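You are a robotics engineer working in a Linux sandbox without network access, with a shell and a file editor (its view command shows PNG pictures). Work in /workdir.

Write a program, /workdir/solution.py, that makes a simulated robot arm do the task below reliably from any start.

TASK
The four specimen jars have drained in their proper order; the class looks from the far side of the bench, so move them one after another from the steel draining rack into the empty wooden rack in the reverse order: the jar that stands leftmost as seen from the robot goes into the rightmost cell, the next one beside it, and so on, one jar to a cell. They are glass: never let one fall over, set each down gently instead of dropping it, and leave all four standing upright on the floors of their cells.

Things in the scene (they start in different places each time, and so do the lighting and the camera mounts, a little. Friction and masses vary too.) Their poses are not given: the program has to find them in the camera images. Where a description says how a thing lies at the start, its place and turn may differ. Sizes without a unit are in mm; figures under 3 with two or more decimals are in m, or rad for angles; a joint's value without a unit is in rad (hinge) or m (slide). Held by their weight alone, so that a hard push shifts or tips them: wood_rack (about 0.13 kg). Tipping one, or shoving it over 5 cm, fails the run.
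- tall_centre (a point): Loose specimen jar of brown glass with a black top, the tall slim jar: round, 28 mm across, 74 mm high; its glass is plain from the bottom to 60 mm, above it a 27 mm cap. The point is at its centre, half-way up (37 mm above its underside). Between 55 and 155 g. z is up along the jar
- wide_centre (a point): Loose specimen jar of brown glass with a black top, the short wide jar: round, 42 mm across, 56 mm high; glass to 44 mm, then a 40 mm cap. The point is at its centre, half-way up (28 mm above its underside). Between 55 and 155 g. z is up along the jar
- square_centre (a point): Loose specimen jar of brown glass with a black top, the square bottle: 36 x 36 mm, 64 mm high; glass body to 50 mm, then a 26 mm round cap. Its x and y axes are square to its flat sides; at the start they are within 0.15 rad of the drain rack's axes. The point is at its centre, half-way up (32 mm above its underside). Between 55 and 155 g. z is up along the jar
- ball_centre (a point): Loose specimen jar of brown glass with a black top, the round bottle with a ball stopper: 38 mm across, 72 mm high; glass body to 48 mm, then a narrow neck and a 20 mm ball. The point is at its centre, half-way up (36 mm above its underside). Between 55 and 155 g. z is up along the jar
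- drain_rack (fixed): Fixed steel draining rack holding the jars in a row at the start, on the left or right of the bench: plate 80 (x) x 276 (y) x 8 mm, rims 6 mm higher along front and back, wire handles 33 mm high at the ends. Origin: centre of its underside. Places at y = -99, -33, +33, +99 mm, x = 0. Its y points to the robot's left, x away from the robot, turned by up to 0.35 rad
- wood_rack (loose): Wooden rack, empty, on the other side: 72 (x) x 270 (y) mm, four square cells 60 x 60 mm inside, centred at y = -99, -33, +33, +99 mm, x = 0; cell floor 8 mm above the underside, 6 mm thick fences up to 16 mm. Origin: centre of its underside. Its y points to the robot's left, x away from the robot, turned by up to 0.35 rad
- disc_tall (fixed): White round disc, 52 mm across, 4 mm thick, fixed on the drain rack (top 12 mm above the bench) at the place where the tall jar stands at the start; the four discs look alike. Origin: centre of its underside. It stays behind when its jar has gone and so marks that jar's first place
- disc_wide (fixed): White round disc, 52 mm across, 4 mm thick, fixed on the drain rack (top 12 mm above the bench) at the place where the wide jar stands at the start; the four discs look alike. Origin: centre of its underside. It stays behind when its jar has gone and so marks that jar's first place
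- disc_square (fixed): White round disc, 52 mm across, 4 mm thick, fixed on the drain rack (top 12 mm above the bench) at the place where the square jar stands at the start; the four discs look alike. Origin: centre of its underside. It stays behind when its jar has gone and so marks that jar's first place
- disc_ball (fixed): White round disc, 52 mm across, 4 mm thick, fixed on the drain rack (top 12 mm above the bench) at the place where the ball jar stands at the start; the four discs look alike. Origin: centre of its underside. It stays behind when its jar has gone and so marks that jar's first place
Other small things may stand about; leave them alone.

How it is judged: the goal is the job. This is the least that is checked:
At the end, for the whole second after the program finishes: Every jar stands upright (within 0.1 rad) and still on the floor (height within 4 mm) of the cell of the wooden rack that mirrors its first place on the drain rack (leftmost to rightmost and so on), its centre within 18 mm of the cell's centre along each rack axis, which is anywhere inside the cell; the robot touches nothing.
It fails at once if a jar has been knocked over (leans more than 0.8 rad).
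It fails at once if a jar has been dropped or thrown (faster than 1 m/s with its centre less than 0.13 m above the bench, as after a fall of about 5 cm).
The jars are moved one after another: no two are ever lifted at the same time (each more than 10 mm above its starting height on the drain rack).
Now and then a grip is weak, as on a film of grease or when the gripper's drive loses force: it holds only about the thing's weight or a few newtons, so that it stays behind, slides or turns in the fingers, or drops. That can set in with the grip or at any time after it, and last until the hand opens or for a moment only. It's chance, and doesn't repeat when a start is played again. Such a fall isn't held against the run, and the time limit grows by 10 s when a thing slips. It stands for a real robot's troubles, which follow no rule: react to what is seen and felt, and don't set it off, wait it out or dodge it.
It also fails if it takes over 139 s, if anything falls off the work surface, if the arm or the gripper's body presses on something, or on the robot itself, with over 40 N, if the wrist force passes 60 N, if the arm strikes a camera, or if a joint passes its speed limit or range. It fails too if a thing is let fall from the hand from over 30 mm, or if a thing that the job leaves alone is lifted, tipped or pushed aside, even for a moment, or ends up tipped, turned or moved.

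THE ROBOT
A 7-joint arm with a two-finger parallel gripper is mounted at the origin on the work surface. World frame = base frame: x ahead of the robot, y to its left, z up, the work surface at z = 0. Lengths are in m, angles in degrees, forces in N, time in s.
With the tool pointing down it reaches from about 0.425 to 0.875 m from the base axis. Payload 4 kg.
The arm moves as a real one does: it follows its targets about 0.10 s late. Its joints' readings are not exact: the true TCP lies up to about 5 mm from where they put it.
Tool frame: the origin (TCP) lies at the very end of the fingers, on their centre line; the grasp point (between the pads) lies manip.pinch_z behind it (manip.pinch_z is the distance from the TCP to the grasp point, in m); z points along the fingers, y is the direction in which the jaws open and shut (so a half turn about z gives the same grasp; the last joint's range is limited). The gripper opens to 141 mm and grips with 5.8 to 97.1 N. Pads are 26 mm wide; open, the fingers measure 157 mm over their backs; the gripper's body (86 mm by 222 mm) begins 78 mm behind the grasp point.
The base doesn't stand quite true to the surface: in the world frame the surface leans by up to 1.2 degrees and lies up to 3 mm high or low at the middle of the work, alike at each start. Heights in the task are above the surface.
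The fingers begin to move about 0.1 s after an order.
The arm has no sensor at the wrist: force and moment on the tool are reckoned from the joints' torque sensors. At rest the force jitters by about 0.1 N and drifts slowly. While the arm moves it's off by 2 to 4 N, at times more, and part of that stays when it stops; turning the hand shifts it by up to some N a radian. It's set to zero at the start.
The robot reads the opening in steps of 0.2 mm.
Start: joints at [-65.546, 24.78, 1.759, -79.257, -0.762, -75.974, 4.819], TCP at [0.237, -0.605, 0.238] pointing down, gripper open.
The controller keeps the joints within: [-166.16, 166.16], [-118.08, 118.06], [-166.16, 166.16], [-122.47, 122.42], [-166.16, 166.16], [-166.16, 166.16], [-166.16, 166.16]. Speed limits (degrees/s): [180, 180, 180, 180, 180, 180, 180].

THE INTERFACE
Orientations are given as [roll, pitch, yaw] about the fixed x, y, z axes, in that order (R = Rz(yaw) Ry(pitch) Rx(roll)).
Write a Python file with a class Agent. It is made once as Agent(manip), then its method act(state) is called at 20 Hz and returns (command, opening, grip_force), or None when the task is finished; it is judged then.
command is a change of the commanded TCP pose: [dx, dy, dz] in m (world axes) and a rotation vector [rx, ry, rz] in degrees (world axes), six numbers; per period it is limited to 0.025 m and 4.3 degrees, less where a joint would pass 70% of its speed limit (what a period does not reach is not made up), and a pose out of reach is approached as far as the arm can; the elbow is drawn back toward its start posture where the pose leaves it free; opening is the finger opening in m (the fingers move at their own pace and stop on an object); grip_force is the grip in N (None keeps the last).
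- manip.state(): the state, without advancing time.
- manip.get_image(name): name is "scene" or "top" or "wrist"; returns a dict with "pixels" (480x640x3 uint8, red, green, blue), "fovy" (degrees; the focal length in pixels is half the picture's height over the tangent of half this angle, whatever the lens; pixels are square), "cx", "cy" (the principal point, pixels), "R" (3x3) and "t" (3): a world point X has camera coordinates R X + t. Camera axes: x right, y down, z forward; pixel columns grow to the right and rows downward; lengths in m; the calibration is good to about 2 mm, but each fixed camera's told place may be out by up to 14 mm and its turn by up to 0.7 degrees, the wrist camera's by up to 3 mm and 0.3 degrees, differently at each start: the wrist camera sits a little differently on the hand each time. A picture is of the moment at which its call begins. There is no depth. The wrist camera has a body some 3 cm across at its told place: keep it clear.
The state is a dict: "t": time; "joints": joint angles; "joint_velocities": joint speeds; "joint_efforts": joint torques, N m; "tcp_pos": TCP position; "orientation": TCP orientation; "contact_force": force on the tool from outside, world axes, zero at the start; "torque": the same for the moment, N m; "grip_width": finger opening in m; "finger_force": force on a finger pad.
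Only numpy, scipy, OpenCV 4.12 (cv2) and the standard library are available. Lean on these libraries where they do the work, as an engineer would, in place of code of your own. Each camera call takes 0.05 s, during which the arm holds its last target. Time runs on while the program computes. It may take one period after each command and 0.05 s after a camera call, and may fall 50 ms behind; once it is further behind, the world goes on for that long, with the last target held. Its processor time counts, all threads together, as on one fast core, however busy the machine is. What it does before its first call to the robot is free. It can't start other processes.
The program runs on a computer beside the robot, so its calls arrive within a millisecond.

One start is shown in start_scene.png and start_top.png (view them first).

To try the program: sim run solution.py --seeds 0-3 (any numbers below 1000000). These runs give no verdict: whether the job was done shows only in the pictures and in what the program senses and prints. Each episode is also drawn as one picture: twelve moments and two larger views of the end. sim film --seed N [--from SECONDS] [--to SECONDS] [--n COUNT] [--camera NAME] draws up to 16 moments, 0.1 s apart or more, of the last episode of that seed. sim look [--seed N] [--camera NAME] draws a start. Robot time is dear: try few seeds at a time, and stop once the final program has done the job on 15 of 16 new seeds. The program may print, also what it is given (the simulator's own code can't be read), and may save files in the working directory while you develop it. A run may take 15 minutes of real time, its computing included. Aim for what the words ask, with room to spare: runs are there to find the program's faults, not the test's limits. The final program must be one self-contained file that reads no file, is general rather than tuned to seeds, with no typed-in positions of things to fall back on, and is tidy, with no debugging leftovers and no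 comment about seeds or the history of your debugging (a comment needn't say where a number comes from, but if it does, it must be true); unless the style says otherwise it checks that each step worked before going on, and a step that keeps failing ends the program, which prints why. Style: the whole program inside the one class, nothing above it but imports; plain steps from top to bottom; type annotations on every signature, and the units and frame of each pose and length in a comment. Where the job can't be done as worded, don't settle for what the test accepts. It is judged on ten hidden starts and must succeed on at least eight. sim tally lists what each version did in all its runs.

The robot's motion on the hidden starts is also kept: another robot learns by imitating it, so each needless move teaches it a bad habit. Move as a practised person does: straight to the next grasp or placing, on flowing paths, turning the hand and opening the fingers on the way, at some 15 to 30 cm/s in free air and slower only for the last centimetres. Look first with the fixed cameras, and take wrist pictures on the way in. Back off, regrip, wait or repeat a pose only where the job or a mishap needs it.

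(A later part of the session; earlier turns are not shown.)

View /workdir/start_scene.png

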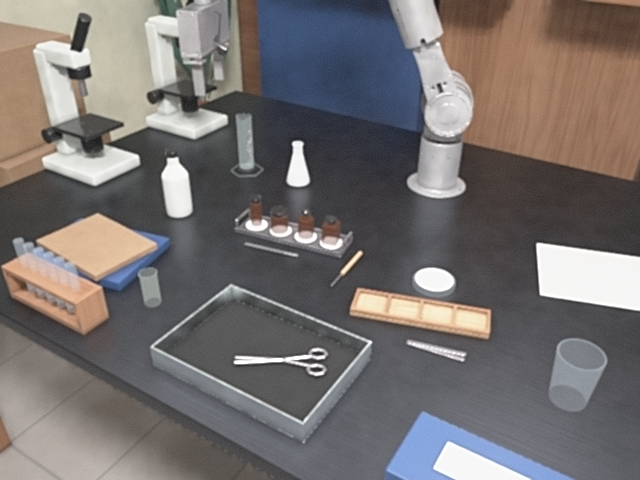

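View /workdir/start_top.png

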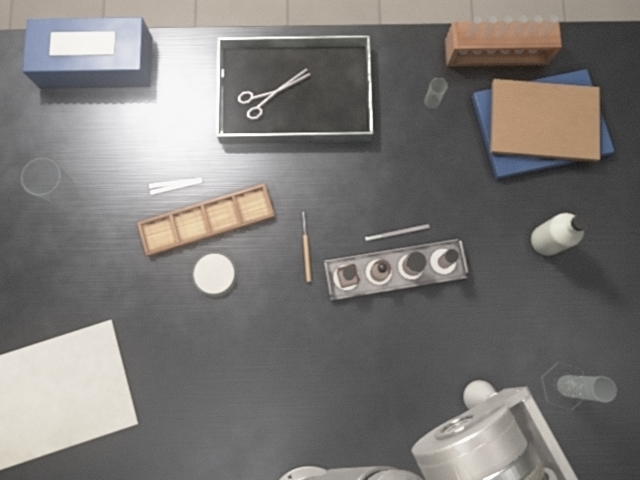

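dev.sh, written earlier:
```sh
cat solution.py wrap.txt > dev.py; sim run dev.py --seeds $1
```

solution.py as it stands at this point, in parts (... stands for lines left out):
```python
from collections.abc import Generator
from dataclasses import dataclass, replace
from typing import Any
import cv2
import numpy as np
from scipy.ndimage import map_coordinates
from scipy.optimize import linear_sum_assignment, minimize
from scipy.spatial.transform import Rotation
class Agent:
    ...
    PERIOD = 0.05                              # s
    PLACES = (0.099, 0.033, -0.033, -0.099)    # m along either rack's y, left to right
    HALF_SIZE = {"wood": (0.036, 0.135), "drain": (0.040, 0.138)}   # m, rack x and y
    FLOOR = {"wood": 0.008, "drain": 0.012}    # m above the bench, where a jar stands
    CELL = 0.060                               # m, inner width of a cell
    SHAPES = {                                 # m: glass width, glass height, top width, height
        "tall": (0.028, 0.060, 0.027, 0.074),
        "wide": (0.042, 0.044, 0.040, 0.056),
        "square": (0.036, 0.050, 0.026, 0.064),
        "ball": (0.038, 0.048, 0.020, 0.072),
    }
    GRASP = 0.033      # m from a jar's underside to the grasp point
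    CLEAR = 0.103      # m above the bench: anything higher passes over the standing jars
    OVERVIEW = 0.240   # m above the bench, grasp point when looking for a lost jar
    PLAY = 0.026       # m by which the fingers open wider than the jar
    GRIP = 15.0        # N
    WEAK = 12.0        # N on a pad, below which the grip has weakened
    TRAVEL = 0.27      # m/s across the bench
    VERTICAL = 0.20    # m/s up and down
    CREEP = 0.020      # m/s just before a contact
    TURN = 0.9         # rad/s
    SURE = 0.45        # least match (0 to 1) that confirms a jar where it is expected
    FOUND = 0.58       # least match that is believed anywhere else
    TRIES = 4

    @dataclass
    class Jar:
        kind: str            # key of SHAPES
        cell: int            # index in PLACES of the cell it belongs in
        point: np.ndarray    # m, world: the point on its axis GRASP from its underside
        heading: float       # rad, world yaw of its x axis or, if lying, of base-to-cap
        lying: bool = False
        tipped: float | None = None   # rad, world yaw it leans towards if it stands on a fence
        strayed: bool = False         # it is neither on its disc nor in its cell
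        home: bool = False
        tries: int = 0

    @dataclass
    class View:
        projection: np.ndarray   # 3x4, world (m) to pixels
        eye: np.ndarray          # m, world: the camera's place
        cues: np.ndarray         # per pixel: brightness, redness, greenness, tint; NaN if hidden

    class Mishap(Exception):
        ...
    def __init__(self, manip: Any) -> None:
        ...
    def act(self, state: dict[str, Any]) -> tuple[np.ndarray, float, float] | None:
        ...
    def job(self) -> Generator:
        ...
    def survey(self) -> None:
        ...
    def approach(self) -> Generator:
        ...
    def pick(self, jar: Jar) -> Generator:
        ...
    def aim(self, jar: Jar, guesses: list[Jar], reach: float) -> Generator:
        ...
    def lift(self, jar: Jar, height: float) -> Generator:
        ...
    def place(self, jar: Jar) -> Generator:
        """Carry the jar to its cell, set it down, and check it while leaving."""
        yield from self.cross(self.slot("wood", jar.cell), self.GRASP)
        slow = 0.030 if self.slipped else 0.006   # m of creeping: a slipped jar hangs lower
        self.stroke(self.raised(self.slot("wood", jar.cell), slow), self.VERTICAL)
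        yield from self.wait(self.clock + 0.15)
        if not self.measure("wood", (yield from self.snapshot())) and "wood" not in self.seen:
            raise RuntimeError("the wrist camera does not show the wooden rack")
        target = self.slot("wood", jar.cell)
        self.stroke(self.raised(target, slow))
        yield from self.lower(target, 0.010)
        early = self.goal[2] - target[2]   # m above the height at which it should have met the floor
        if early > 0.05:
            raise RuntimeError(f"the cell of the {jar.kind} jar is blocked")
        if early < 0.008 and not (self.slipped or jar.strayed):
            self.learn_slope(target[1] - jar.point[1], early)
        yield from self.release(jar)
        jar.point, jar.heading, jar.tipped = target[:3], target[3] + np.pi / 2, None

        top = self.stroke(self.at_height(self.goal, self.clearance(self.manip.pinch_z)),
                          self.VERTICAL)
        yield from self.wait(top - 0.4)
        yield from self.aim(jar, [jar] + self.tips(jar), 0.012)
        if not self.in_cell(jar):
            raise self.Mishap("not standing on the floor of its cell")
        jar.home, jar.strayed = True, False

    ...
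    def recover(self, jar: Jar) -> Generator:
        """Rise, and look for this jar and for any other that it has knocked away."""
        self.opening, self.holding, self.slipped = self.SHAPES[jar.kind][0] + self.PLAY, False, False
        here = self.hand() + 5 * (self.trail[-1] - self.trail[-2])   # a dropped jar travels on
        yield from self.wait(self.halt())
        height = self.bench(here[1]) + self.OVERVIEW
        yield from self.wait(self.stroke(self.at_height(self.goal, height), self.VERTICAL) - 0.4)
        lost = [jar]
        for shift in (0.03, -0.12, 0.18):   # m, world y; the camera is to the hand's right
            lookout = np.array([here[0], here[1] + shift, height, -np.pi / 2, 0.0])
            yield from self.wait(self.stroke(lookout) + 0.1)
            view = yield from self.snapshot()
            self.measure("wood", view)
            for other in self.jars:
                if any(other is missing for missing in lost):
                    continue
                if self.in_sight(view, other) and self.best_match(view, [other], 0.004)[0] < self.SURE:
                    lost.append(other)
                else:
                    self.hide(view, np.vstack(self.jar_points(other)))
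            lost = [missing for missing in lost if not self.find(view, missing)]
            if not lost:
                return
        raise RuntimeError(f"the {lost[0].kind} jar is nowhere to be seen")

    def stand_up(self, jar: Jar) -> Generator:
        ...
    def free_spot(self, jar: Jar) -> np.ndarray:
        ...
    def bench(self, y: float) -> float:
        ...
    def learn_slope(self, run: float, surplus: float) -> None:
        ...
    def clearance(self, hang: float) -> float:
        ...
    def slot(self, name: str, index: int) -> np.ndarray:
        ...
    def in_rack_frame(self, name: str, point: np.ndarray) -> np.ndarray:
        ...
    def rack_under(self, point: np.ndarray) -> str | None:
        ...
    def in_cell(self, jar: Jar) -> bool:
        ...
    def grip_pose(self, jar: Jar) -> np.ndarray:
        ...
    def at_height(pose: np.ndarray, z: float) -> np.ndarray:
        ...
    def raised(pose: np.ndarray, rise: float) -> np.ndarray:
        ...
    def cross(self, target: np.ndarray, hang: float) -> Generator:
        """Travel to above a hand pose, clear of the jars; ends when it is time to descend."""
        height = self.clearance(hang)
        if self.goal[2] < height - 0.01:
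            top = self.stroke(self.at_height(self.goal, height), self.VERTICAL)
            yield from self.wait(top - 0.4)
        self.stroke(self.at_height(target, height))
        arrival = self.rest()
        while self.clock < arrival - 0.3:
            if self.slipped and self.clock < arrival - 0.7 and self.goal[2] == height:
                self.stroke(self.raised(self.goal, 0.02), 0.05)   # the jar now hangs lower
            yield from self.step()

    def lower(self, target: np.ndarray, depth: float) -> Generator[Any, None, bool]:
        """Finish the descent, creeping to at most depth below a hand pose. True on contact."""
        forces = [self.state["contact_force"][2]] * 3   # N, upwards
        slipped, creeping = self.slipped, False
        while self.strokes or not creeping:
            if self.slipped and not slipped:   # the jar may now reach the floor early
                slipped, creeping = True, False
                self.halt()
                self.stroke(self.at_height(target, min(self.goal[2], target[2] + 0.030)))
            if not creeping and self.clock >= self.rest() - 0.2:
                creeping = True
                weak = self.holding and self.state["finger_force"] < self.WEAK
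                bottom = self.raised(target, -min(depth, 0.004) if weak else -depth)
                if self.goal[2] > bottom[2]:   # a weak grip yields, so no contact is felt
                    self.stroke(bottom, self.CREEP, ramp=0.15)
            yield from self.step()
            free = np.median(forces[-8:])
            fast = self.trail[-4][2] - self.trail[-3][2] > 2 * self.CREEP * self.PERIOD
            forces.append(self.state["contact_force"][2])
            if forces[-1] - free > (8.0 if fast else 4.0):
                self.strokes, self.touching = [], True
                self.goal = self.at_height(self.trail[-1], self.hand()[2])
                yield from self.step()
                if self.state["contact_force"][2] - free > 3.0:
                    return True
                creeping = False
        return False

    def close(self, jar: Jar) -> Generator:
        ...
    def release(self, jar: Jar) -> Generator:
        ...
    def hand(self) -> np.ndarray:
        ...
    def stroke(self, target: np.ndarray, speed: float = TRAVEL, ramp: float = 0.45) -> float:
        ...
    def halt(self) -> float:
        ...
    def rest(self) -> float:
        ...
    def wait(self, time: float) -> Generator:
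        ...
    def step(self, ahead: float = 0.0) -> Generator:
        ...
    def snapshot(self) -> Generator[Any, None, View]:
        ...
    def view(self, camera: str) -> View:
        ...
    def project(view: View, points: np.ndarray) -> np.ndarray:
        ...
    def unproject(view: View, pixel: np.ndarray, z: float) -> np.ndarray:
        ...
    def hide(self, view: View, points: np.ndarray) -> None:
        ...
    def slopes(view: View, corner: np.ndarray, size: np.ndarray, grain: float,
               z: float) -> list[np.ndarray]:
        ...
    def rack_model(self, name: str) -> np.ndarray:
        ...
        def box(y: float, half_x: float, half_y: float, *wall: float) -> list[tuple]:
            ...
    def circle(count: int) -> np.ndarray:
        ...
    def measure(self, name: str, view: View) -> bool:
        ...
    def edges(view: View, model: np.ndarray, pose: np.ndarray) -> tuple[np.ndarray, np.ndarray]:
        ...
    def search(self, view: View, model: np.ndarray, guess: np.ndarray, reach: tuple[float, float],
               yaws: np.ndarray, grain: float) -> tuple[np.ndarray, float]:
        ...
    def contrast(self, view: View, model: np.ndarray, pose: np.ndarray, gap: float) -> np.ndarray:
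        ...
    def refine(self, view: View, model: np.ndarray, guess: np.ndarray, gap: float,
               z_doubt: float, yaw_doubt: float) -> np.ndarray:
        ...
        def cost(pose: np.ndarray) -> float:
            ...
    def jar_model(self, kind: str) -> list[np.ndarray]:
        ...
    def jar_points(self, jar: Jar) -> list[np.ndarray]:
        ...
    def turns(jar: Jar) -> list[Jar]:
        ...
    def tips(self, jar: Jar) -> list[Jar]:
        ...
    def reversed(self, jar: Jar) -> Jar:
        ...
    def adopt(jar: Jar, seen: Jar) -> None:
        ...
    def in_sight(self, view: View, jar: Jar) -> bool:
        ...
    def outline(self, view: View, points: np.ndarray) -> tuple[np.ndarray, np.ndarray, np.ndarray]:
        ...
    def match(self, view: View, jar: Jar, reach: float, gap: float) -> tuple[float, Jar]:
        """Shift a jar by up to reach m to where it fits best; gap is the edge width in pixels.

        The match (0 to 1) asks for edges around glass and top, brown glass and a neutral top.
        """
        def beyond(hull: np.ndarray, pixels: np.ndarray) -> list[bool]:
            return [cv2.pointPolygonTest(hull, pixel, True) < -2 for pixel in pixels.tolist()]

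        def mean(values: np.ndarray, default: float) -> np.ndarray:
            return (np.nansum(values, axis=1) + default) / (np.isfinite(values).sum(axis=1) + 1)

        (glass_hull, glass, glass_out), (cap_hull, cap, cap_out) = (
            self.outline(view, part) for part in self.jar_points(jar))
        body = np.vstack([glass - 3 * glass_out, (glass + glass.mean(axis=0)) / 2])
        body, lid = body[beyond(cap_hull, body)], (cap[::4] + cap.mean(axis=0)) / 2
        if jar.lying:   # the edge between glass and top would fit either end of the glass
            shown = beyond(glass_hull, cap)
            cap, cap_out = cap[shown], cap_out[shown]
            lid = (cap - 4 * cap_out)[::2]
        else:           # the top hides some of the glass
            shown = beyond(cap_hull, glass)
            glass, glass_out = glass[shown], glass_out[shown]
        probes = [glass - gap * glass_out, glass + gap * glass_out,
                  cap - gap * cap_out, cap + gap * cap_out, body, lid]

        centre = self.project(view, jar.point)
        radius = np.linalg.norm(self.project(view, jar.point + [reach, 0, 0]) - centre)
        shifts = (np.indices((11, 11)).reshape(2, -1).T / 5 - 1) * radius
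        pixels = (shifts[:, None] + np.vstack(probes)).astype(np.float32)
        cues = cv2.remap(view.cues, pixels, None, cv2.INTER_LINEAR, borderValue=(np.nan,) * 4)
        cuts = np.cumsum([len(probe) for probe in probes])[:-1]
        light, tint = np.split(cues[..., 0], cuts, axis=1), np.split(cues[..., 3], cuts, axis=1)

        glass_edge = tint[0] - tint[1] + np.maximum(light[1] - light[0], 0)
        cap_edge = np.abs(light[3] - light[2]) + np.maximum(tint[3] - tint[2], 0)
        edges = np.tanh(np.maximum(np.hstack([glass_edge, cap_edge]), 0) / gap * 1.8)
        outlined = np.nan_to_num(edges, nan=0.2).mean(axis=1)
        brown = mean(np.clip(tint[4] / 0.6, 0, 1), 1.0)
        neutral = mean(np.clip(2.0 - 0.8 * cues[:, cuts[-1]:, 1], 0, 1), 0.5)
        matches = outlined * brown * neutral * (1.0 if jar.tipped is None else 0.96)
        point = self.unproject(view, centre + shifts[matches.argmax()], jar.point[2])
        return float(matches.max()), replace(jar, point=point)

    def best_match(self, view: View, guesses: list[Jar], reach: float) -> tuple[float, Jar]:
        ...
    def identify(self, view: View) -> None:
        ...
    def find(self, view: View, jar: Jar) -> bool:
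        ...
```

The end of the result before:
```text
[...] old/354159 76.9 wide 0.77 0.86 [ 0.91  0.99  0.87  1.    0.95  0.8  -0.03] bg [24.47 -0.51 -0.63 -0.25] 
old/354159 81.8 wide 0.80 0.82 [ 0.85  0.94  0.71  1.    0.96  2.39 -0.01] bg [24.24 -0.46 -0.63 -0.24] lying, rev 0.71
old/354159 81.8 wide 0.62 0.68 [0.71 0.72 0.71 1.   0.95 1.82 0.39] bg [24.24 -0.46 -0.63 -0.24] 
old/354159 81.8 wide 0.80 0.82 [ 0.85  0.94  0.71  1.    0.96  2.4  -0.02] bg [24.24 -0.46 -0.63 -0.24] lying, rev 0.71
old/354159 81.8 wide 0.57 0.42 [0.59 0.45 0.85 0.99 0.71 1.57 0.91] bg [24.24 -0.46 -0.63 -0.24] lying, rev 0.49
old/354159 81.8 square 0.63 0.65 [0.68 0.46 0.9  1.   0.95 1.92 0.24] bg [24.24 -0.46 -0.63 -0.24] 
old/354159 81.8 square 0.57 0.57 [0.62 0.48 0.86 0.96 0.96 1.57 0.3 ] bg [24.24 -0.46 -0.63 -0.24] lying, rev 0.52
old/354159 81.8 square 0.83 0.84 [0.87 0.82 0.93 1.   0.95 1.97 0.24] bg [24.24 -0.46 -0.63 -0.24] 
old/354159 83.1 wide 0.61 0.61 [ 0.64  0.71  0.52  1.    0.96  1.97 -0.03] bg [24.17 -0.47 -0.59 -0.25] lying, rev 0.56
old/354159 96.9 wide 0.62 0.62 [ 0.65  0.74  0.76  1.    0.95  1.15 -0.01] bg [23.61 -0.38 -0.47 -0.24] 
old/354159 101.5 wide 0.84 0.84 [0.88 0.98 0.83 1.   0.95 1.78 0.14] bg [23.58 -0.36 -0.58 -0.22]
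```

```bash
cd /workdir; python3 - <<'E'
s=open('solution.py').read()
def rep(a,b,n=1):
    global s
    assert s.count(a)>=1,a
    s=s.replace(a,b)
rep("tint[4] / 0.6","tint[4] / 0.5")
rep("    @dataclass\n    class Jar","    @dataclass(eq=False)\n    class Jar")
rep("if any(other is missing for missing in lost):","if other in lost:")
rep("self.goal[2] == height","self.goal[2] <= height")
rep('''        slow = 0.030 if self.slipped else 0.006   # m of creeping: a slipped jar hangs lower
        self.stroke(self.raised(self.slot("wood", jar.cell), slow), self.VERTICAL)
''','''        self.stroke(self.creep_start(self.slot("wood", jar.cell)), self.VERTICAL)
''')
rep('''        target = self.slot("wood", jar.cell)
        self.stroke(self.raised(target, slow))
''','''        target = self.slot("wood", jar.cell)
        self.stroke(self.creep_start(target))
''')
rep("self.stroke(self.at_height(target, min(self.goal[2], target[2] + 0.030)))","self.stroke(self.at_height(target, min(self.goal[2], self.creep_start(target)[2])))")
rep('''    def lower(self''','''    def creep_start(self, target: np.ndarray) -> np.ndarray:
        """Hand pose from which to creep down to a set-down; a slipped jar hangs lower."""
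        return self.raised(target, 0.030 if self.slipped else 0.006)

    def lower(self''')
open('solution.py','w').write(s)
E
awk 'length>100{print FILENAME": "FNR": "length}' solution.py; sed -n 95,440p solution.py; python3 -m pyflakes solution.py
```

```bash
cd /workdir; sh dev.sh 20-23 > o1.txt; grep -v -e Warn -e 'o=s' o1.txt | cut -c1-200
```

```text
solution.py: 214: 101
solution.py: 234: 101
solution.py: 248: 103
solution.py: 273: 102
solution.py: 491: 101
solution.py: 606: 106
solution.py: 624: 109
solution.py: 638: 102
solution.py: 639: 101
solution.py: 709: 105
        try:
            return next(self.script, None)
        except RuntimeError as reason:
            print(f"Stopped at {state['t']:.1f} s: {reason}")
            return None

    # ---- The job ----

    def job(self) -> Generator:
        self.goal = self.hand()
        self.trail = [self.goal] * 6
        self.survey()
        yield from self.approach()
        while waiting := [jar for jar in self.jars if not jar.home]:
            jar = min(waiting, key=lambda other: not other.strayed)
            jar.tries += 1
            if jar.tries > self.TRIES:
                raise RuntimeError(f"could not move the {jar.kind} jar in {self.TRIES} tries")
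            try:
                yield from self.pick(jar)
                if jar.lying:
                    yield from self.stand_up(jar)
                    yield from self.pick(jar)
                yield from self.place(jar)
            except self.Mishap as mishap:
                print(f"{self.state['t']:.1f} s, {jar.kind} jar: {mishap}")
                yield from self.recover(jar)
        yield from self.wait(self.rest())
        print("All four jars stand in their cells.")

    def survey(self) -> None:
        """Find both racks roughly in the top camera."""
        self.start_view = self.view("top")
        view = replace(self.start_view, cues=self.start_view.cues.copy())
        for name, model in self.models.items():
            in_reach = np.array([0.55, 0.0, 0.0, 0.0])   # middle of the area searched
            pose, match = self.search(view, model[::2], in_reach, (0.24, 0.44),
                                      np.arange(-0.4, 0.41, 0.05), 0.003)
            if match < 0.25:
                raise RuntimeError(f"the top camera does not show the {name} rack")
            self.racks[name] = self.refine(view, model, pose, 0.002, 0.001, 0.05)
            points, normals = self.edges(view, model, self.racks[name])
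            self.hide(view, points + 0.01 * normals)

    def approach(self) -> Generator:
        """Head for the leftmost jar, measuring the racks and naming the jars on the way."""
        target = self.slot("drain", 0)
        arrival = self.stroke(self.at_height(target, self.goal[2]))
        if self.racks["wood"][1] < self.racks["drain"][1]:   # the way leads over it
            while self.hand()[1] < self.racks["wood"][1] + 0.03 and self.clock < arrival - 1.0:
                yield from self.step()
            self.measure("wood", (yield from self.snapshot()))
        yield from self.wait(arrival - 0.8)
        self.stroke(self.at_height(target, self.clearance(self.manip.pinch_z)), self.VERTICAL)
        yield from self.wait(arrival - 0.4)
        view = yield from self.snapshot()
        if not self.measure("drain", view):
            raise RuntimeError("the wrist camera does not show the drain rack")
        drain, wood = self.racks["drain"], self.racks["wood"]
        self.learn_slope(wood[1] - drain[1], wood[2] - drain[2])
        self.identify(view)

    def pick(self, jar: Jar) -> Generator:
        """Go to the jar, correct the aim on the way down, grip it and start to lift it."""
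        slow = 0.025 if jar.strayed else 0.0   # m of creeping: it may lie against something
        if not jar.strayed:
            jar.point[2] = self.bench(jar.point[1]) + self.FLOOR["drain"] + self.GRASP
        self.opening = self.SHAPES[jar.kind][0] + self.PLAY
        yield from self.cross(self.grip_pose(jar), self.manip.pinch_z)
        self.stroke(self.raised(self.grip_pose(jar), slow), self.VERTICAL)
        yield from self.wait(self.clock + 0.15)
        yield from self.aim(jar, self.turns(jar), 0.008)
        target = self.grip_pose(jar)
        self.stroke(self.raised(target, slow))
        if (yield from self.lower(target, 0.0)):
            if self.goal[2] > target[2] + 0.018:
                raise self.Mishap("the fingers met something on the way down")
            yield from self.wait(self.stroke(self.raised(self.goal, 0.001)))
        yield from self.lift(jar, self.clearance(self.GRASP))

    def aim(self, jar: Jar, guesses: list[Jar], reach: float) -> Generator:
        """Update a jar from a wrist picture: the best of some guesses, shifted by up to reach m."""
        match, seen = self.best_match((yield from self.snapshot()), guesses, reach)
        if match < self.SURE:
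            raise self.Mishap("not seen where it should be")
        self.adopt(jar, seen)

    def lift(self, jar: Jar, height: float) -> Generator:
        """Grip and rise towards world z = height; put back and regrip if the grip is weak."""
        start = self.goal
        for _ in range(self.TRIES):
            yield from self.close(jar)
            if not self.slipped:
                top = self.stroke(self.at_height(start, height), self.VERTICAL)
                while self.clock < top - 0.4 and not self.slipped:
                    yield from self.step()
                if not self.slipped:
                    return
                yield from self.wait(self.halt())
                if self.state["finger_force"] > self.WEAK:
                    top = self.stroke(self.at_height(start, height), self.VERTICAL)
                    yield from self.wait(top - 0.3)
                    return
                yield from self.lower(start, 0.0)
            print(f"{self.state['t']:.1f} s, {jar.kind} jar: weak grip, gripping again")
            yield from self.release(jar)
            yield from self.wait(self.stroke(start))
        raise RuntimeError(f"the grip on the {jar.kind} jar stays weak")

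    def place(self, jar: Jar) -> Generator:
        """Carry the jar to its cell, set it down, and check it while leaving."""
        yield from self.cross(self.slot("wood", jar.cell), self.GRASP)
        self.stroke(self.creep_start(self.slot("wood", jar.cell)), self.VERTICAL)
        yield from self.wait(self.clock + 0.15)
        if not self.measure("wood", (yield from self.snapshot())) and "wood" not in self.seen:
            raise RuntimeError("the wrist camera does not show the wooden rack")
        target = self.slot("wood", jar.cell)
        self.stroke(self.creep_start(target))
        yield from self.lower(target, 0.010)
        early = self.goal[2] - target[2]   # m above the height at which it should have met the floor
        if early > 0.05:
            raise RuntimeError(f"the cell of the {jar.kind} jar is blocked")
        if early < 0.008 and not (self.slipped or jar.strayed):
            self.learn_slope(target[1] - jar.point[1], early)
        yield from self.release(jar)
        jar.point, jar.heading, jar.tipped = target[:3], target[3] + np.pi / 2, None

        top = self.stroke(self.at_height(self.goal, self.clearance(self.manip.pinch_z)),
                          self.VERTICAL)
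        yield from self.wait(top - 0.4)
        yield from self.aim(jar, [jar] + self.tips(jar), 0.012)
        if not self.in_cell(jar):
            raise self.Mishap("not standing on the floor of its cell")
        jar.home, jar.strayed = True, False

    # ---- After a mishap ----

    def recover(self, jar: Jar) -> Generator:
        """Rise, and look for this jar and for any other that it has knocked away."""
        self.opening, self.holding, self.slipped = self.SHAPES[jar.kind][0] + self.PLAY, False, False
        here = self.hand() + 5 * (self.trail[-1] - self.trail[-2])   # a dropped jar travels on
        yield from self.wait(self.halt())
        height = self.bench(here[1]) + self.OVERVIEW
        yield from self.wait(self.stroke(self.at_height(self.goal, height), self.VERTICAL) - 0.4)
        lost = [jar]
        for shift in (0.03, -0.12, 0.18):   # m, world y; the camera is to the hand's right
            lookout = np.array([here[0], here[1] + shift, height, -np.pi / 2, 0.0])
            yield from self.wait(self.stroke(lookout) + 0.1)
            view = yield from self.snapshot()
            self.measure("wood", view)
            for other in self.jars:
                if other in lost:
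                    continue
                if self.in_sight(view, other) and self.best_match(view, [other], 0.004)[0] < self.SURE:
                    lost.append(other)
                else:
                    self.hide(view, np.vstack(self.jar_points(other)))
            lost = [missing for missing in lost if not self.find(view, missing)]
            if not lost:
                return
        raise RuntimeError(f"the {lost[0].kind} jar is nowhere to be seen")

    def stand_up(self, jar: Jar) -> Generator:
        """Right the lying jar that is in the hand, and leave it standing on the bench.

        The jar is laid on a free spot, gripped with the hand leaning 45 degrees towards its
        top, turned upright by a quarter turn of the hand, and stood on the same spot.
        """
        radius = self.SHAPES[jar.kind][0] / 2
        x, y = self.free_spot(jar)
        bench, yaw = self.bench(y), np.arctan2(y, x) - np.pi / 2
        laid = np.array([x, y, bench + max(radius, 0.017), yaw, 0.0])
        jar.point, jar.heading = np.array([x, y, bench + radius]), jar.heading - self.goal[3] + yaw
        yield from self.cross(laid, self.GRASP)
        self.stroke(self.raised(laid, 0.025), self.VERTICAL)
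        yield from self.lower(laid, 0.008)
        yield from self.release(jar)
        yield from self.wait(self.stroke(self.raised(laid, 0.06), self.VERTICAL) - 0.2)
        overhead = self.goal - 0.05 * np.array([np.cos(yaw), np.sin(yaw), 0, 0, 0])   # for the camera
        yield from self.wait(self.stroke(overhead))
        yield from self.aim(jar, self.turns(jar) + self.turns(self.reversed(jar)), 0.016)

        pivot = 0.023   # m above the bench: the leaning fingers' corners stay clear of it
        side = np.sign(np.cos(jar.heading - yaw))   # +1 if its top points along the tool's x
        yaw += np.arctan(np.tan(jar.heading - yaw))
        leaning = np.array([*jar.point[:2], bench + pivot, yaw, side * np.pi / 4])
        yield from self.wait(self.stroke(self.at_height(leaning, self.goal[2])) - 0.4)
        self.stroke(self.raised(leaning, 0.008), self.VERTICAL)
        yield from self.lower(leaning, 0.0)
        yield from self.lift(jar, bench + 0.075)

        stood = np.array([*jar.point[:2], bench + self.GRASP, yaw, -side * np.pi / 4])
        yield from self.wait(self.stroke(self.at_height(stood, self.goal[2])) - 0.2)
        self.stroke(self.raised(stood, 0.012), self.VERTICAL)
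        yield from self.lower(stood, 0.012)
        yield from self.release(jar)
        offset = (pivot - radius) * np.array([np.cos(jar.heading), np.sin(jar.heading), 0.0])
        jar.point, jar.heading, jar.lying = stood[:3] + offset, yaw + np.pi / 2, False

    def free_spot(self, jar: Jar) -> np.ndarray:
        """World xy of bare bench with room for the hand to lean to the left and right."""
        grain = 0.004   # m per cell of the map
        corner, size = np.array([0.3, -0.4]), np.array([125, 200])
        slopes = self.slopes(self.start_view, corner - self.top_error, size, grain, 0.0)
        bare = np.hypot(*slopes)[..., :2].max(axis=2) < 1.2
        room = cv2.distanceTransform(bare.astype(np.uint8), cv2.DIST_L2, 5) * grain
        spots = corner + grain * np.indices(size).reshape(2, -1).T
        distance = np.linalg.norm(spots, axis=1)
        outward = spots / distance[:, None]
        margin = room.ravel() - 0.045   # m to spare, first around the jar and the fingers
        for other in self.jars:
            if other is not jar:
                away = other.point[:2] - spots
                radial = np.abs(np.sum(away * outward, axis=1))
                sideways = np.abs(away[:, 0] * outward[:, 1] - away[:, 1] * outward[:, 0])
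                body = np.maximum(radial - 0.135, sideways - 0.155)
                camera = np.maximum(radial - 0.045, sideways - 0.235)
                margin = np.minimum.reduce([margin, body, camera])
        margin[(distance < 0.45) | (distance > 0.63) | (outward[:, 0] < 0.92)] = -np.inf
        if margin.max() < -0.008:
            raise RuntimeError(f"no room on the bench to stand the {jar.kind} jar up")
        return spots[margin.argmax()]

    # ---- Where things are ----

    def bench(self, y: float) -> float:
        """World z of the leaning bench at world y."""
        return self.racks["drain"][2] + self.slope * (y - self.racks["drain"][1])

    def learn_slope(self, run: float, surplus: float) -> None:
        """Take in that over run m of world y the bench rises surplus m more than was thought."""
        self.slope = np.clip(self.slope + surplus * run / (run**2 + 0.01), -0.021, 0.021)
        self.racks["wood"][2] = self.bench(self.racks["wood"][1])

    def clearance(self, hang: float) -> float:
        """World z of the grasp point at which what hangs this far below it clears the jars."""
        return max(rack[2] for rack in self.racks.values()) + self.CLEAR + hang

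    def slot(self, name: str, index: int) -> np.ndarray:
        """Hand pose that holds a jar standing in one place of a rack, jaws across the row."""
        x, y, _, yaw = self.racks[name]
        x, y = x - np.sin(yaw) * self.PLACES[index], y + np.cos(yaw) * self.PLACES[index]
        return np.array([x, y, self.bench(y) + self.FLOOR[name] + self.GRASP, yaw - np.pi / 2, 0.0])

    def in_rack_frame(self, name: str, point: np.ndarray) -> np.ndarray:
        """The xy of a world point in a rack's own frame."""
        rack = self.racks[name]
        return Rotation.from_euler("z", -rack[3]).apply(point - rack[:3])[:2]

    def rack_under(self, point: np.ndarray) -> str | None:
        return next((name for name, half in self.HALF_SIZE.items()
                     if np.all(np.abs(self.in_rack_frame(name, point)) < half)), None)

    def in_cell(self, jar: Jar) -> bool:
        offset = self.in_rack_frame("wood", jar.point) - [0.0, self.PLACES[jar.cell]]
        play = (self.CELL - self.SHAPES[jar.kind][0]) / 2
        return not jar.lying and jar.tipped is None and np.abs(offset).max() < play + 0.001

    def grip_pose(self, jar: Jar) -> np.ndarray:
        """Hand pose that grips the jar from above."""
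        x, y, z = jar.point
        if not jar.lying:
            return np.array([x, y, z, jar.heading - np.pi / 2, 0.0])
        least_yaw = np.arctan2(y, x) - np.radians(150)   # keeps the last joint in its range
        lowest = self.bench(y) + (0.030 if self.rack_under(jar.point) else 0.017)
        return np.array([x, y, max(z, lowest), least_yaw + (jar.heading - least_yaw) % np.pi, 0.0])

    @staticmethod
    def at_height(pose: np.ndarray, z: float) -> np.ndarray:
        return np.r_[pose[:2], z, pose[3:]]

    @staticmethod
    def raised(pose: np.ndarray, rise: float) -> np.ndarray:
        return np.r_[pose[:2], pose[2] + rise, pose[3:]]

    # ---- Arm and fingers ----

    def cross(self, target: np.ndarray, hang: float) -> Generator:
        """Travel to above a hand pose, clear of the jars; ends when it is time to descend."""
        height = self.clearance(hang)
        if self.goal[2] < height - 0.01:
            top = self.stroke(self.at_height(self.goal, height), self.VERTICAL)
            yield from self.wait(top - 0.4)
        self.stroke(self.at_height(target, height))
        arrival = self.rest()
        while self.clock < arrival - 0.3:
            if self.slipped and self.clock < arrival - 0.7 and self.goal[2] <= height:
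                self.stroke(self.raised(self.goal, 0.02), 0.05)   # the jar now hangs lower
            yield from self.step()

    def creep_start(self, target: np.ndarray) -> np.ndarray:
        """Hand pose from which to creep down to a set-down; a slipped jar hangs lower."""
        return self.raised(target, 0.030 if self.slipped else 0.006)

    def lower(self, target: np.ndarray, depth: float) -> Generator[Any, None, bool]:
        """Finish the descent, creeping to at most depth below a hand pose. True on contact."""
        forces = [self.state["contact_force"][2]] * 3   # N, upwards
        slipped, creeping = self.slipped, False
        while self.strokes or not creeping:
            if self.slipped and not slipped:   # the jar may now reach the floor early
                slipped, creeping = True, False
                self.halt()
                self.stroke(self.at_height(target, min(self.goal[2], self.creep_start(target)[2])))
            if not creeping and self.clock >= self.rest() - 0.2:
                creeping = True
                weak = self.holding and self.state["finger_force"] < self.WEAK
                bottom = self.raised(target, -min(depth, 0.004) if weak else -depth)
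                if self.goal[2] > bottom[2]:   # a weak grip yields, so no contact is felt
                    self.stroke(bottom, self.CREEP, ramp=0.15)
            yield from self.step()
            free = np.median(forces[-8:])
            fast = self.trail[-4][2] - self.trail[-3][2] > 2 * self.CREEP * self.PERIOD
            forces.append(self.state["contact_force"][2])
            if forces[-1] - free > (8.0 if fast else 4.0):
                self.strokes, self.touching = [], True
                self.goal = self.at_height(self.trail[-1], self.hand()[2])
                yield from self.step()
                if self.state["contact_force"][2] - free > 3.0:
                    return True
                creeping = False
        return False

    def close(self, jar: Jar) -> Generator:
        """Shut the fingers and check that they have met the jar's glass."""
        self.opening, self.touching = 0.0, True
        met = 0   # periods for which the fingers have stood pressing on something
        for period in range(20):
            width = self.state["grip_width"]
            yield from self.step()
            stopped = period > 3 and width - self.state["grip_width"] < 0.0005
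            met += stopped and self.state["finger_force"] > 2.0
            if met >= (1 if self.state["finger_force"] > self.WEAK else 3):
                break
        narrower = 0.009 if jar.lying else 0.003   # m; a lying jar may be gripped above its axis
        if not -narrower < self.state["grip_width"] - self.SHAPES[jar.kind][0] < 0.007:
            raise self.Mishap("the fingers did not meet its glass")
        self.holding, self.slipped = True, self.state["finger_force"] < self.WEAK

    def release(self, jar: Jar) -> Generator:
        self.opening = self.SHAPES[jar.kind][0] + self.PLAY
        self.holding, self.slipped, self.touching = False, False, True
        for _ in range(20):
            yield from self.step()
            if self.state["grip_width"] > self.SHAPES[jar.kind][0] + 0.008:
                return
        raise RuntimeError("the fingers do not open")
```

```text
seed 20: ran (30.27 s, 0.07 s of it while the program computed)
  peaks (forces smoothed over 0.04 s; joint_speed as a share of its limit): {'wrist_N': 11.09, 'joint_speed': 0.26}
  printed:
      r 2.6 drain True [ 3.2 10.8  3.3  2.6] 0.57
      m 3.2 ball 0.92 [1.5 1.7] turn 0.00  
      grip 4.3 ball 0.0377 [ 0.4 -0.2  1.3  0.9 -3.3]
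      r 5.9 wood True [-0.2  0.   0.   1.2] 0.38
      set 6.9 True [-0.2 -0.1 -1.6  0.7 -1.1] 
      m 7.7 ball 0.89 [ 0.1 -2. ] turn 0.00  
      m 8.9 wide 0.89 [-2.1  2.4] turn 0.00  
      grip 10.0 wide 0.0416 [ 0.   0.4  0.5  0.5 -0.1]
      r 11.9 wood True [ 0.7  0.1  0.1 -1.4] 0.44
      set 13.1 True [-0.3  0.9 -1.9 -0.1 -0.5] 
      m 13.9 wide 0.85 [-0.6 -0.2] turn 0.00  
      m 15.5 tall 0.90 [-0.9  1.2] turn 0.00  
      grip 16.6 tall 0.0276 [-0.1  0.4  0.6  0.5  0.1]
      r 18.9 wood True [ 0.7  0.   0.3 -1.5] 0.47
      set 20.0 True [-0.5  1.3 -0.7  1.9 -0.5] 
      m 20.7 tall 0.87 [-1.2  1.6] turn 0.00  
      m 22.8 square 0.88 [-0.9  3.3] turn -0.10  
      grip 23.9 square 0.0359 [-0.2  0.8 -0.4  1.1  0.1]
      r 26.6 wood True [0.2 0.4 0.3 2.4] 0.57
      set 27.7 True [-0.7  1.5 -2.4  2.8  0.1] 
      m 28.5 square 0.81 [-0.8  0.4] turn 0.00  
    All four jars stand in their cells.
    id 116191
seed 21: ran (34.47 s, 0.07 s of it while the program computed)
  peaks (forces smoothed over 0.04 s; joint_speed as a share of its limit): {'wrist_N': 11.41, 'joint_speed': 0.28}
  printed:
      r 1.9 wood True [-13.3  -8.4   8.2  19.9] 0.45
      r 3.8 drain True [-1.7 -2.7  0.4 12.4] 0.56
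      m 4.4 ball 0.93 [-1.  -0.6] turn 0.00  
      grip 5.5 ball 0.0377 [ 0.5 -1.5  0.3 -0.4 -2.9]
      r 8.9 wood True [-2.7  2.4  0.1 -2.3] 0.39
      set 9.8 True [0.1 0.6 0.1 0.2 0.1] 
      m 10.6 ball 0.91 [-0.4  3.4] turn 0.00  
      m 13.2 wide 0.90 [-0.8  3.3] turn 0.00  
      grip 14.3 wide 0.0416 [-0.5  0.3 -1.8 -0.1 -1.9]
      r 17.2 wood True [  1.6  -1.6   0.1 -12.6] 0.40
      set 18.2 True [-0.5 -0.2 -1.8 -0.6 -0.3] 
      m 18.9 wide 0.89 [-2.  -0.7] turn 0.00  
      m 21.0 square 0.87 [-0.9  1.1] turn 0.05  
      grip 22.1 square 0.0361 [-0.1 -0.5 -1.  -0.2 -2.9]
      r 24.5 wood True [ 0.5 -0.1  0.4  1.2] 0.41
      set 25.4 True [-0.4 -0.3 -0.1 -0.1 -0.6] 
      m 26.2 square 0.81 [-1.6 -1.5] turn 0.00  
      m 27.8 tall 0.90 [-0.3  1.8] turn 0.00  
      grip 28.9 tall 0.0276 [-0.1  0.5 -0.1 -0.7 -0.9]
      r 30.9 wood True [0.6 0.3 0.2 3.1] 0.48
      set 31.9 True [-0.7 -0.3 -0.4 -0.7 -0.5] 
      m 32.7 tall 0.81 [-1.8 -2.1] turn 0.00  
    All four jars stand in their cells.
    id 960767
seed 22: ran (34.31 s, 0.06 s of it while the program computed)
  peaks (forces smoothed over 0.04 s; joint_speed as a share of its limit): {'wrist_N': 10.97, 'joint_speed': 0.22}
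  printed:
      r 2.7 drain True [ 4.6  5.7  3.8 16.1] 0.55
      m 3.3 square 0.85 [1.6 3.6] turn -0.10  
      grip 4.3 square 0.0361 [ 0.5  0.1  1.   2.7 -5.4]
      r 6.6 wood True [-3.4  0.4  0.  19.2] 0.38
      set 8.7 True [ 0.4  0.1 -0.2 -0.3 -0.3] slipped
      m 9.5 square 0.80 [ 0.3 -1.2] turn 0.00  
      m 11.0 tall 0.88 [0.9 2.2] turn 0.00  
      grip 12.1 tall 0.0276 [ 0.2  1.3 -0.1  1.2  0.4]
      r 14.3 wood True [ 1.3  0.4  0.  -7.7] 0.52
      set 15.5 True [-0.4  1.2 -4.2  2.3  0. ] 
      m 16.3 tall 0.87 [-0.4 -0.8] turn 0.00  
      m 18.3 wide 0.88 [-1.   1.6] turn 0.00  
      grip 19.4 wide 0.0416 [-0.3  0.7 -1.6 -0.3  1.3]
      r 22.1 wood True [0.3 0.2 0.2 0.5] 0.52
      set 23.2 True [-0.7  1.9 -2.7  2.9  0.3] 
      m 24.0 wide 0.85 [-1.6  1.5] turn 0.00  
      m 26.4 ball 0.93 [-3.4  1.3] turn 0.00  
      grip 27.5 ball 0.0377 [ 1.3  0.7 -2.2 -0.5  1.6]
      r 30.7 wood True [ 0.6  0.3  0.3 -2.1] 0.61
      set 31.7 True [-0.5  2.  -1.6  2.8  0.3] 
      m 32.5 ball 0.92 [-1.2  2.3] turn 0.00  
    All four jars stand in their cells.
    id 708898
seed 23: ran (34.02 s, 0.07 s of it while the program computed)
  peaks (forces smoothed over 0.04 s; joint_speed as a share of its limit): {'wrist_N': 23.32, 'joint_speed': 0.28}
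  printed:
      r 2.1 wood True [ 2.3 13.5  9.5 21.5] 0.56
      r 3.9 drain True [-2.5  1.4  1.5 13.1] 0.54
      m 4.5 wide 0.90 [1.8 3.8] turn 0.00  
      grip 5.6 wide 0.0416 [-0.4 -0.5  0.1  1.8 -2. ]
      r 9.0 wood True [-2.7  1.7  0.  14.7] 0.38
      set 9.7 True [ 0.5  2.1 10.2  2.   0.3] 
      FORCE [(9.52, array([ 0.5755, -0.3261,  0.0599]), array([ 0.5742, -0.3285,  0.0604]), array([-1., -0., -2.]), array([ -0.9, -89.1])), (9.57, array([ 0.5751, -0.3263,  0.0538]), array([ 0.5742, -
      FORCE [(9.57, array([ 0.5751, -0.3263,  0.0538]), array([ 0.5742, -0.3285,  0.0581]), array([-1., -1., -2.]), array([ -0.9, -89.4])), (9.62, array([ 0.5746, -0.3264,  0.0507]), array([ 0.5742, -
      FORCE [(9.62, array([ 0.5746, -0.3264,  0.0507]), array([ 0.5742, -0.3285,  0.063 ]), array([-0.,  0., 15.]), array([ -0.9, -89.5])), (9.67, array([ 0.5747, -0.3264,  0.0505]), array([ 0.5742, -
      m 10.4 wide 0.88 [0.1 4.5] turn 0.00  
      m 12.9 tall 0.89 [ 0.7 -0.6] turn 0.00  
      grip 14.0 tall 0.0276 [-0.7  0.5 -2.3  1.  -1.8]
      r 16.9 wood True [  2.7  -1.1   0.1 -23.8] 0.54
      set 17.9 True [-0.3  0.6 -2.5 -1.   1.5] 
      m 18.6 tall 0.88 [-1.2  0.2] turn 0.00  
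      m 20.7 square 0.84 [-0.4  0.1] turn 0.00  
      grip 21.8 square 0.0359 [-0.5  0.7 -2.  -0.2 -1.1]
      r 24.2 wood True [0.4 0.2 0.3 0.7] 0.45
      set 25.1 True [-0.5  0.3 -1.1 -1.4  0.9] 
      m 25.9 square 0.86 [-1.8  0.3] turn 0.00  
      m 27.5 ball 0.94 [0.7 1.1] turn 0.00  
      grip 28.6 ball 0.0377 [-0.8  0.5 -0.8 -0.2 -1.1]
      r 30.5 wood True [ 0.4  0.1  0.2 -0.8] 0.53
      set 31.4 True [-0.5  0.5  0.1 -1.2  1.2] 
      m 32.2 ball 0.88 [-2.  -0.9] turn 0.00  
    All four jars stand in their cells.
    id 259474
seed 20 drawn, picture: /workdir/pics/film_42_20.png
seed 21 drawn, picture: /workdir/pics/film_42_21.png
seed 22 drawn, picture: /workdir/pics/film_42_22.png
seed 23 drawn, picture: /workdir/pics/film_42_23.png
4 run
```

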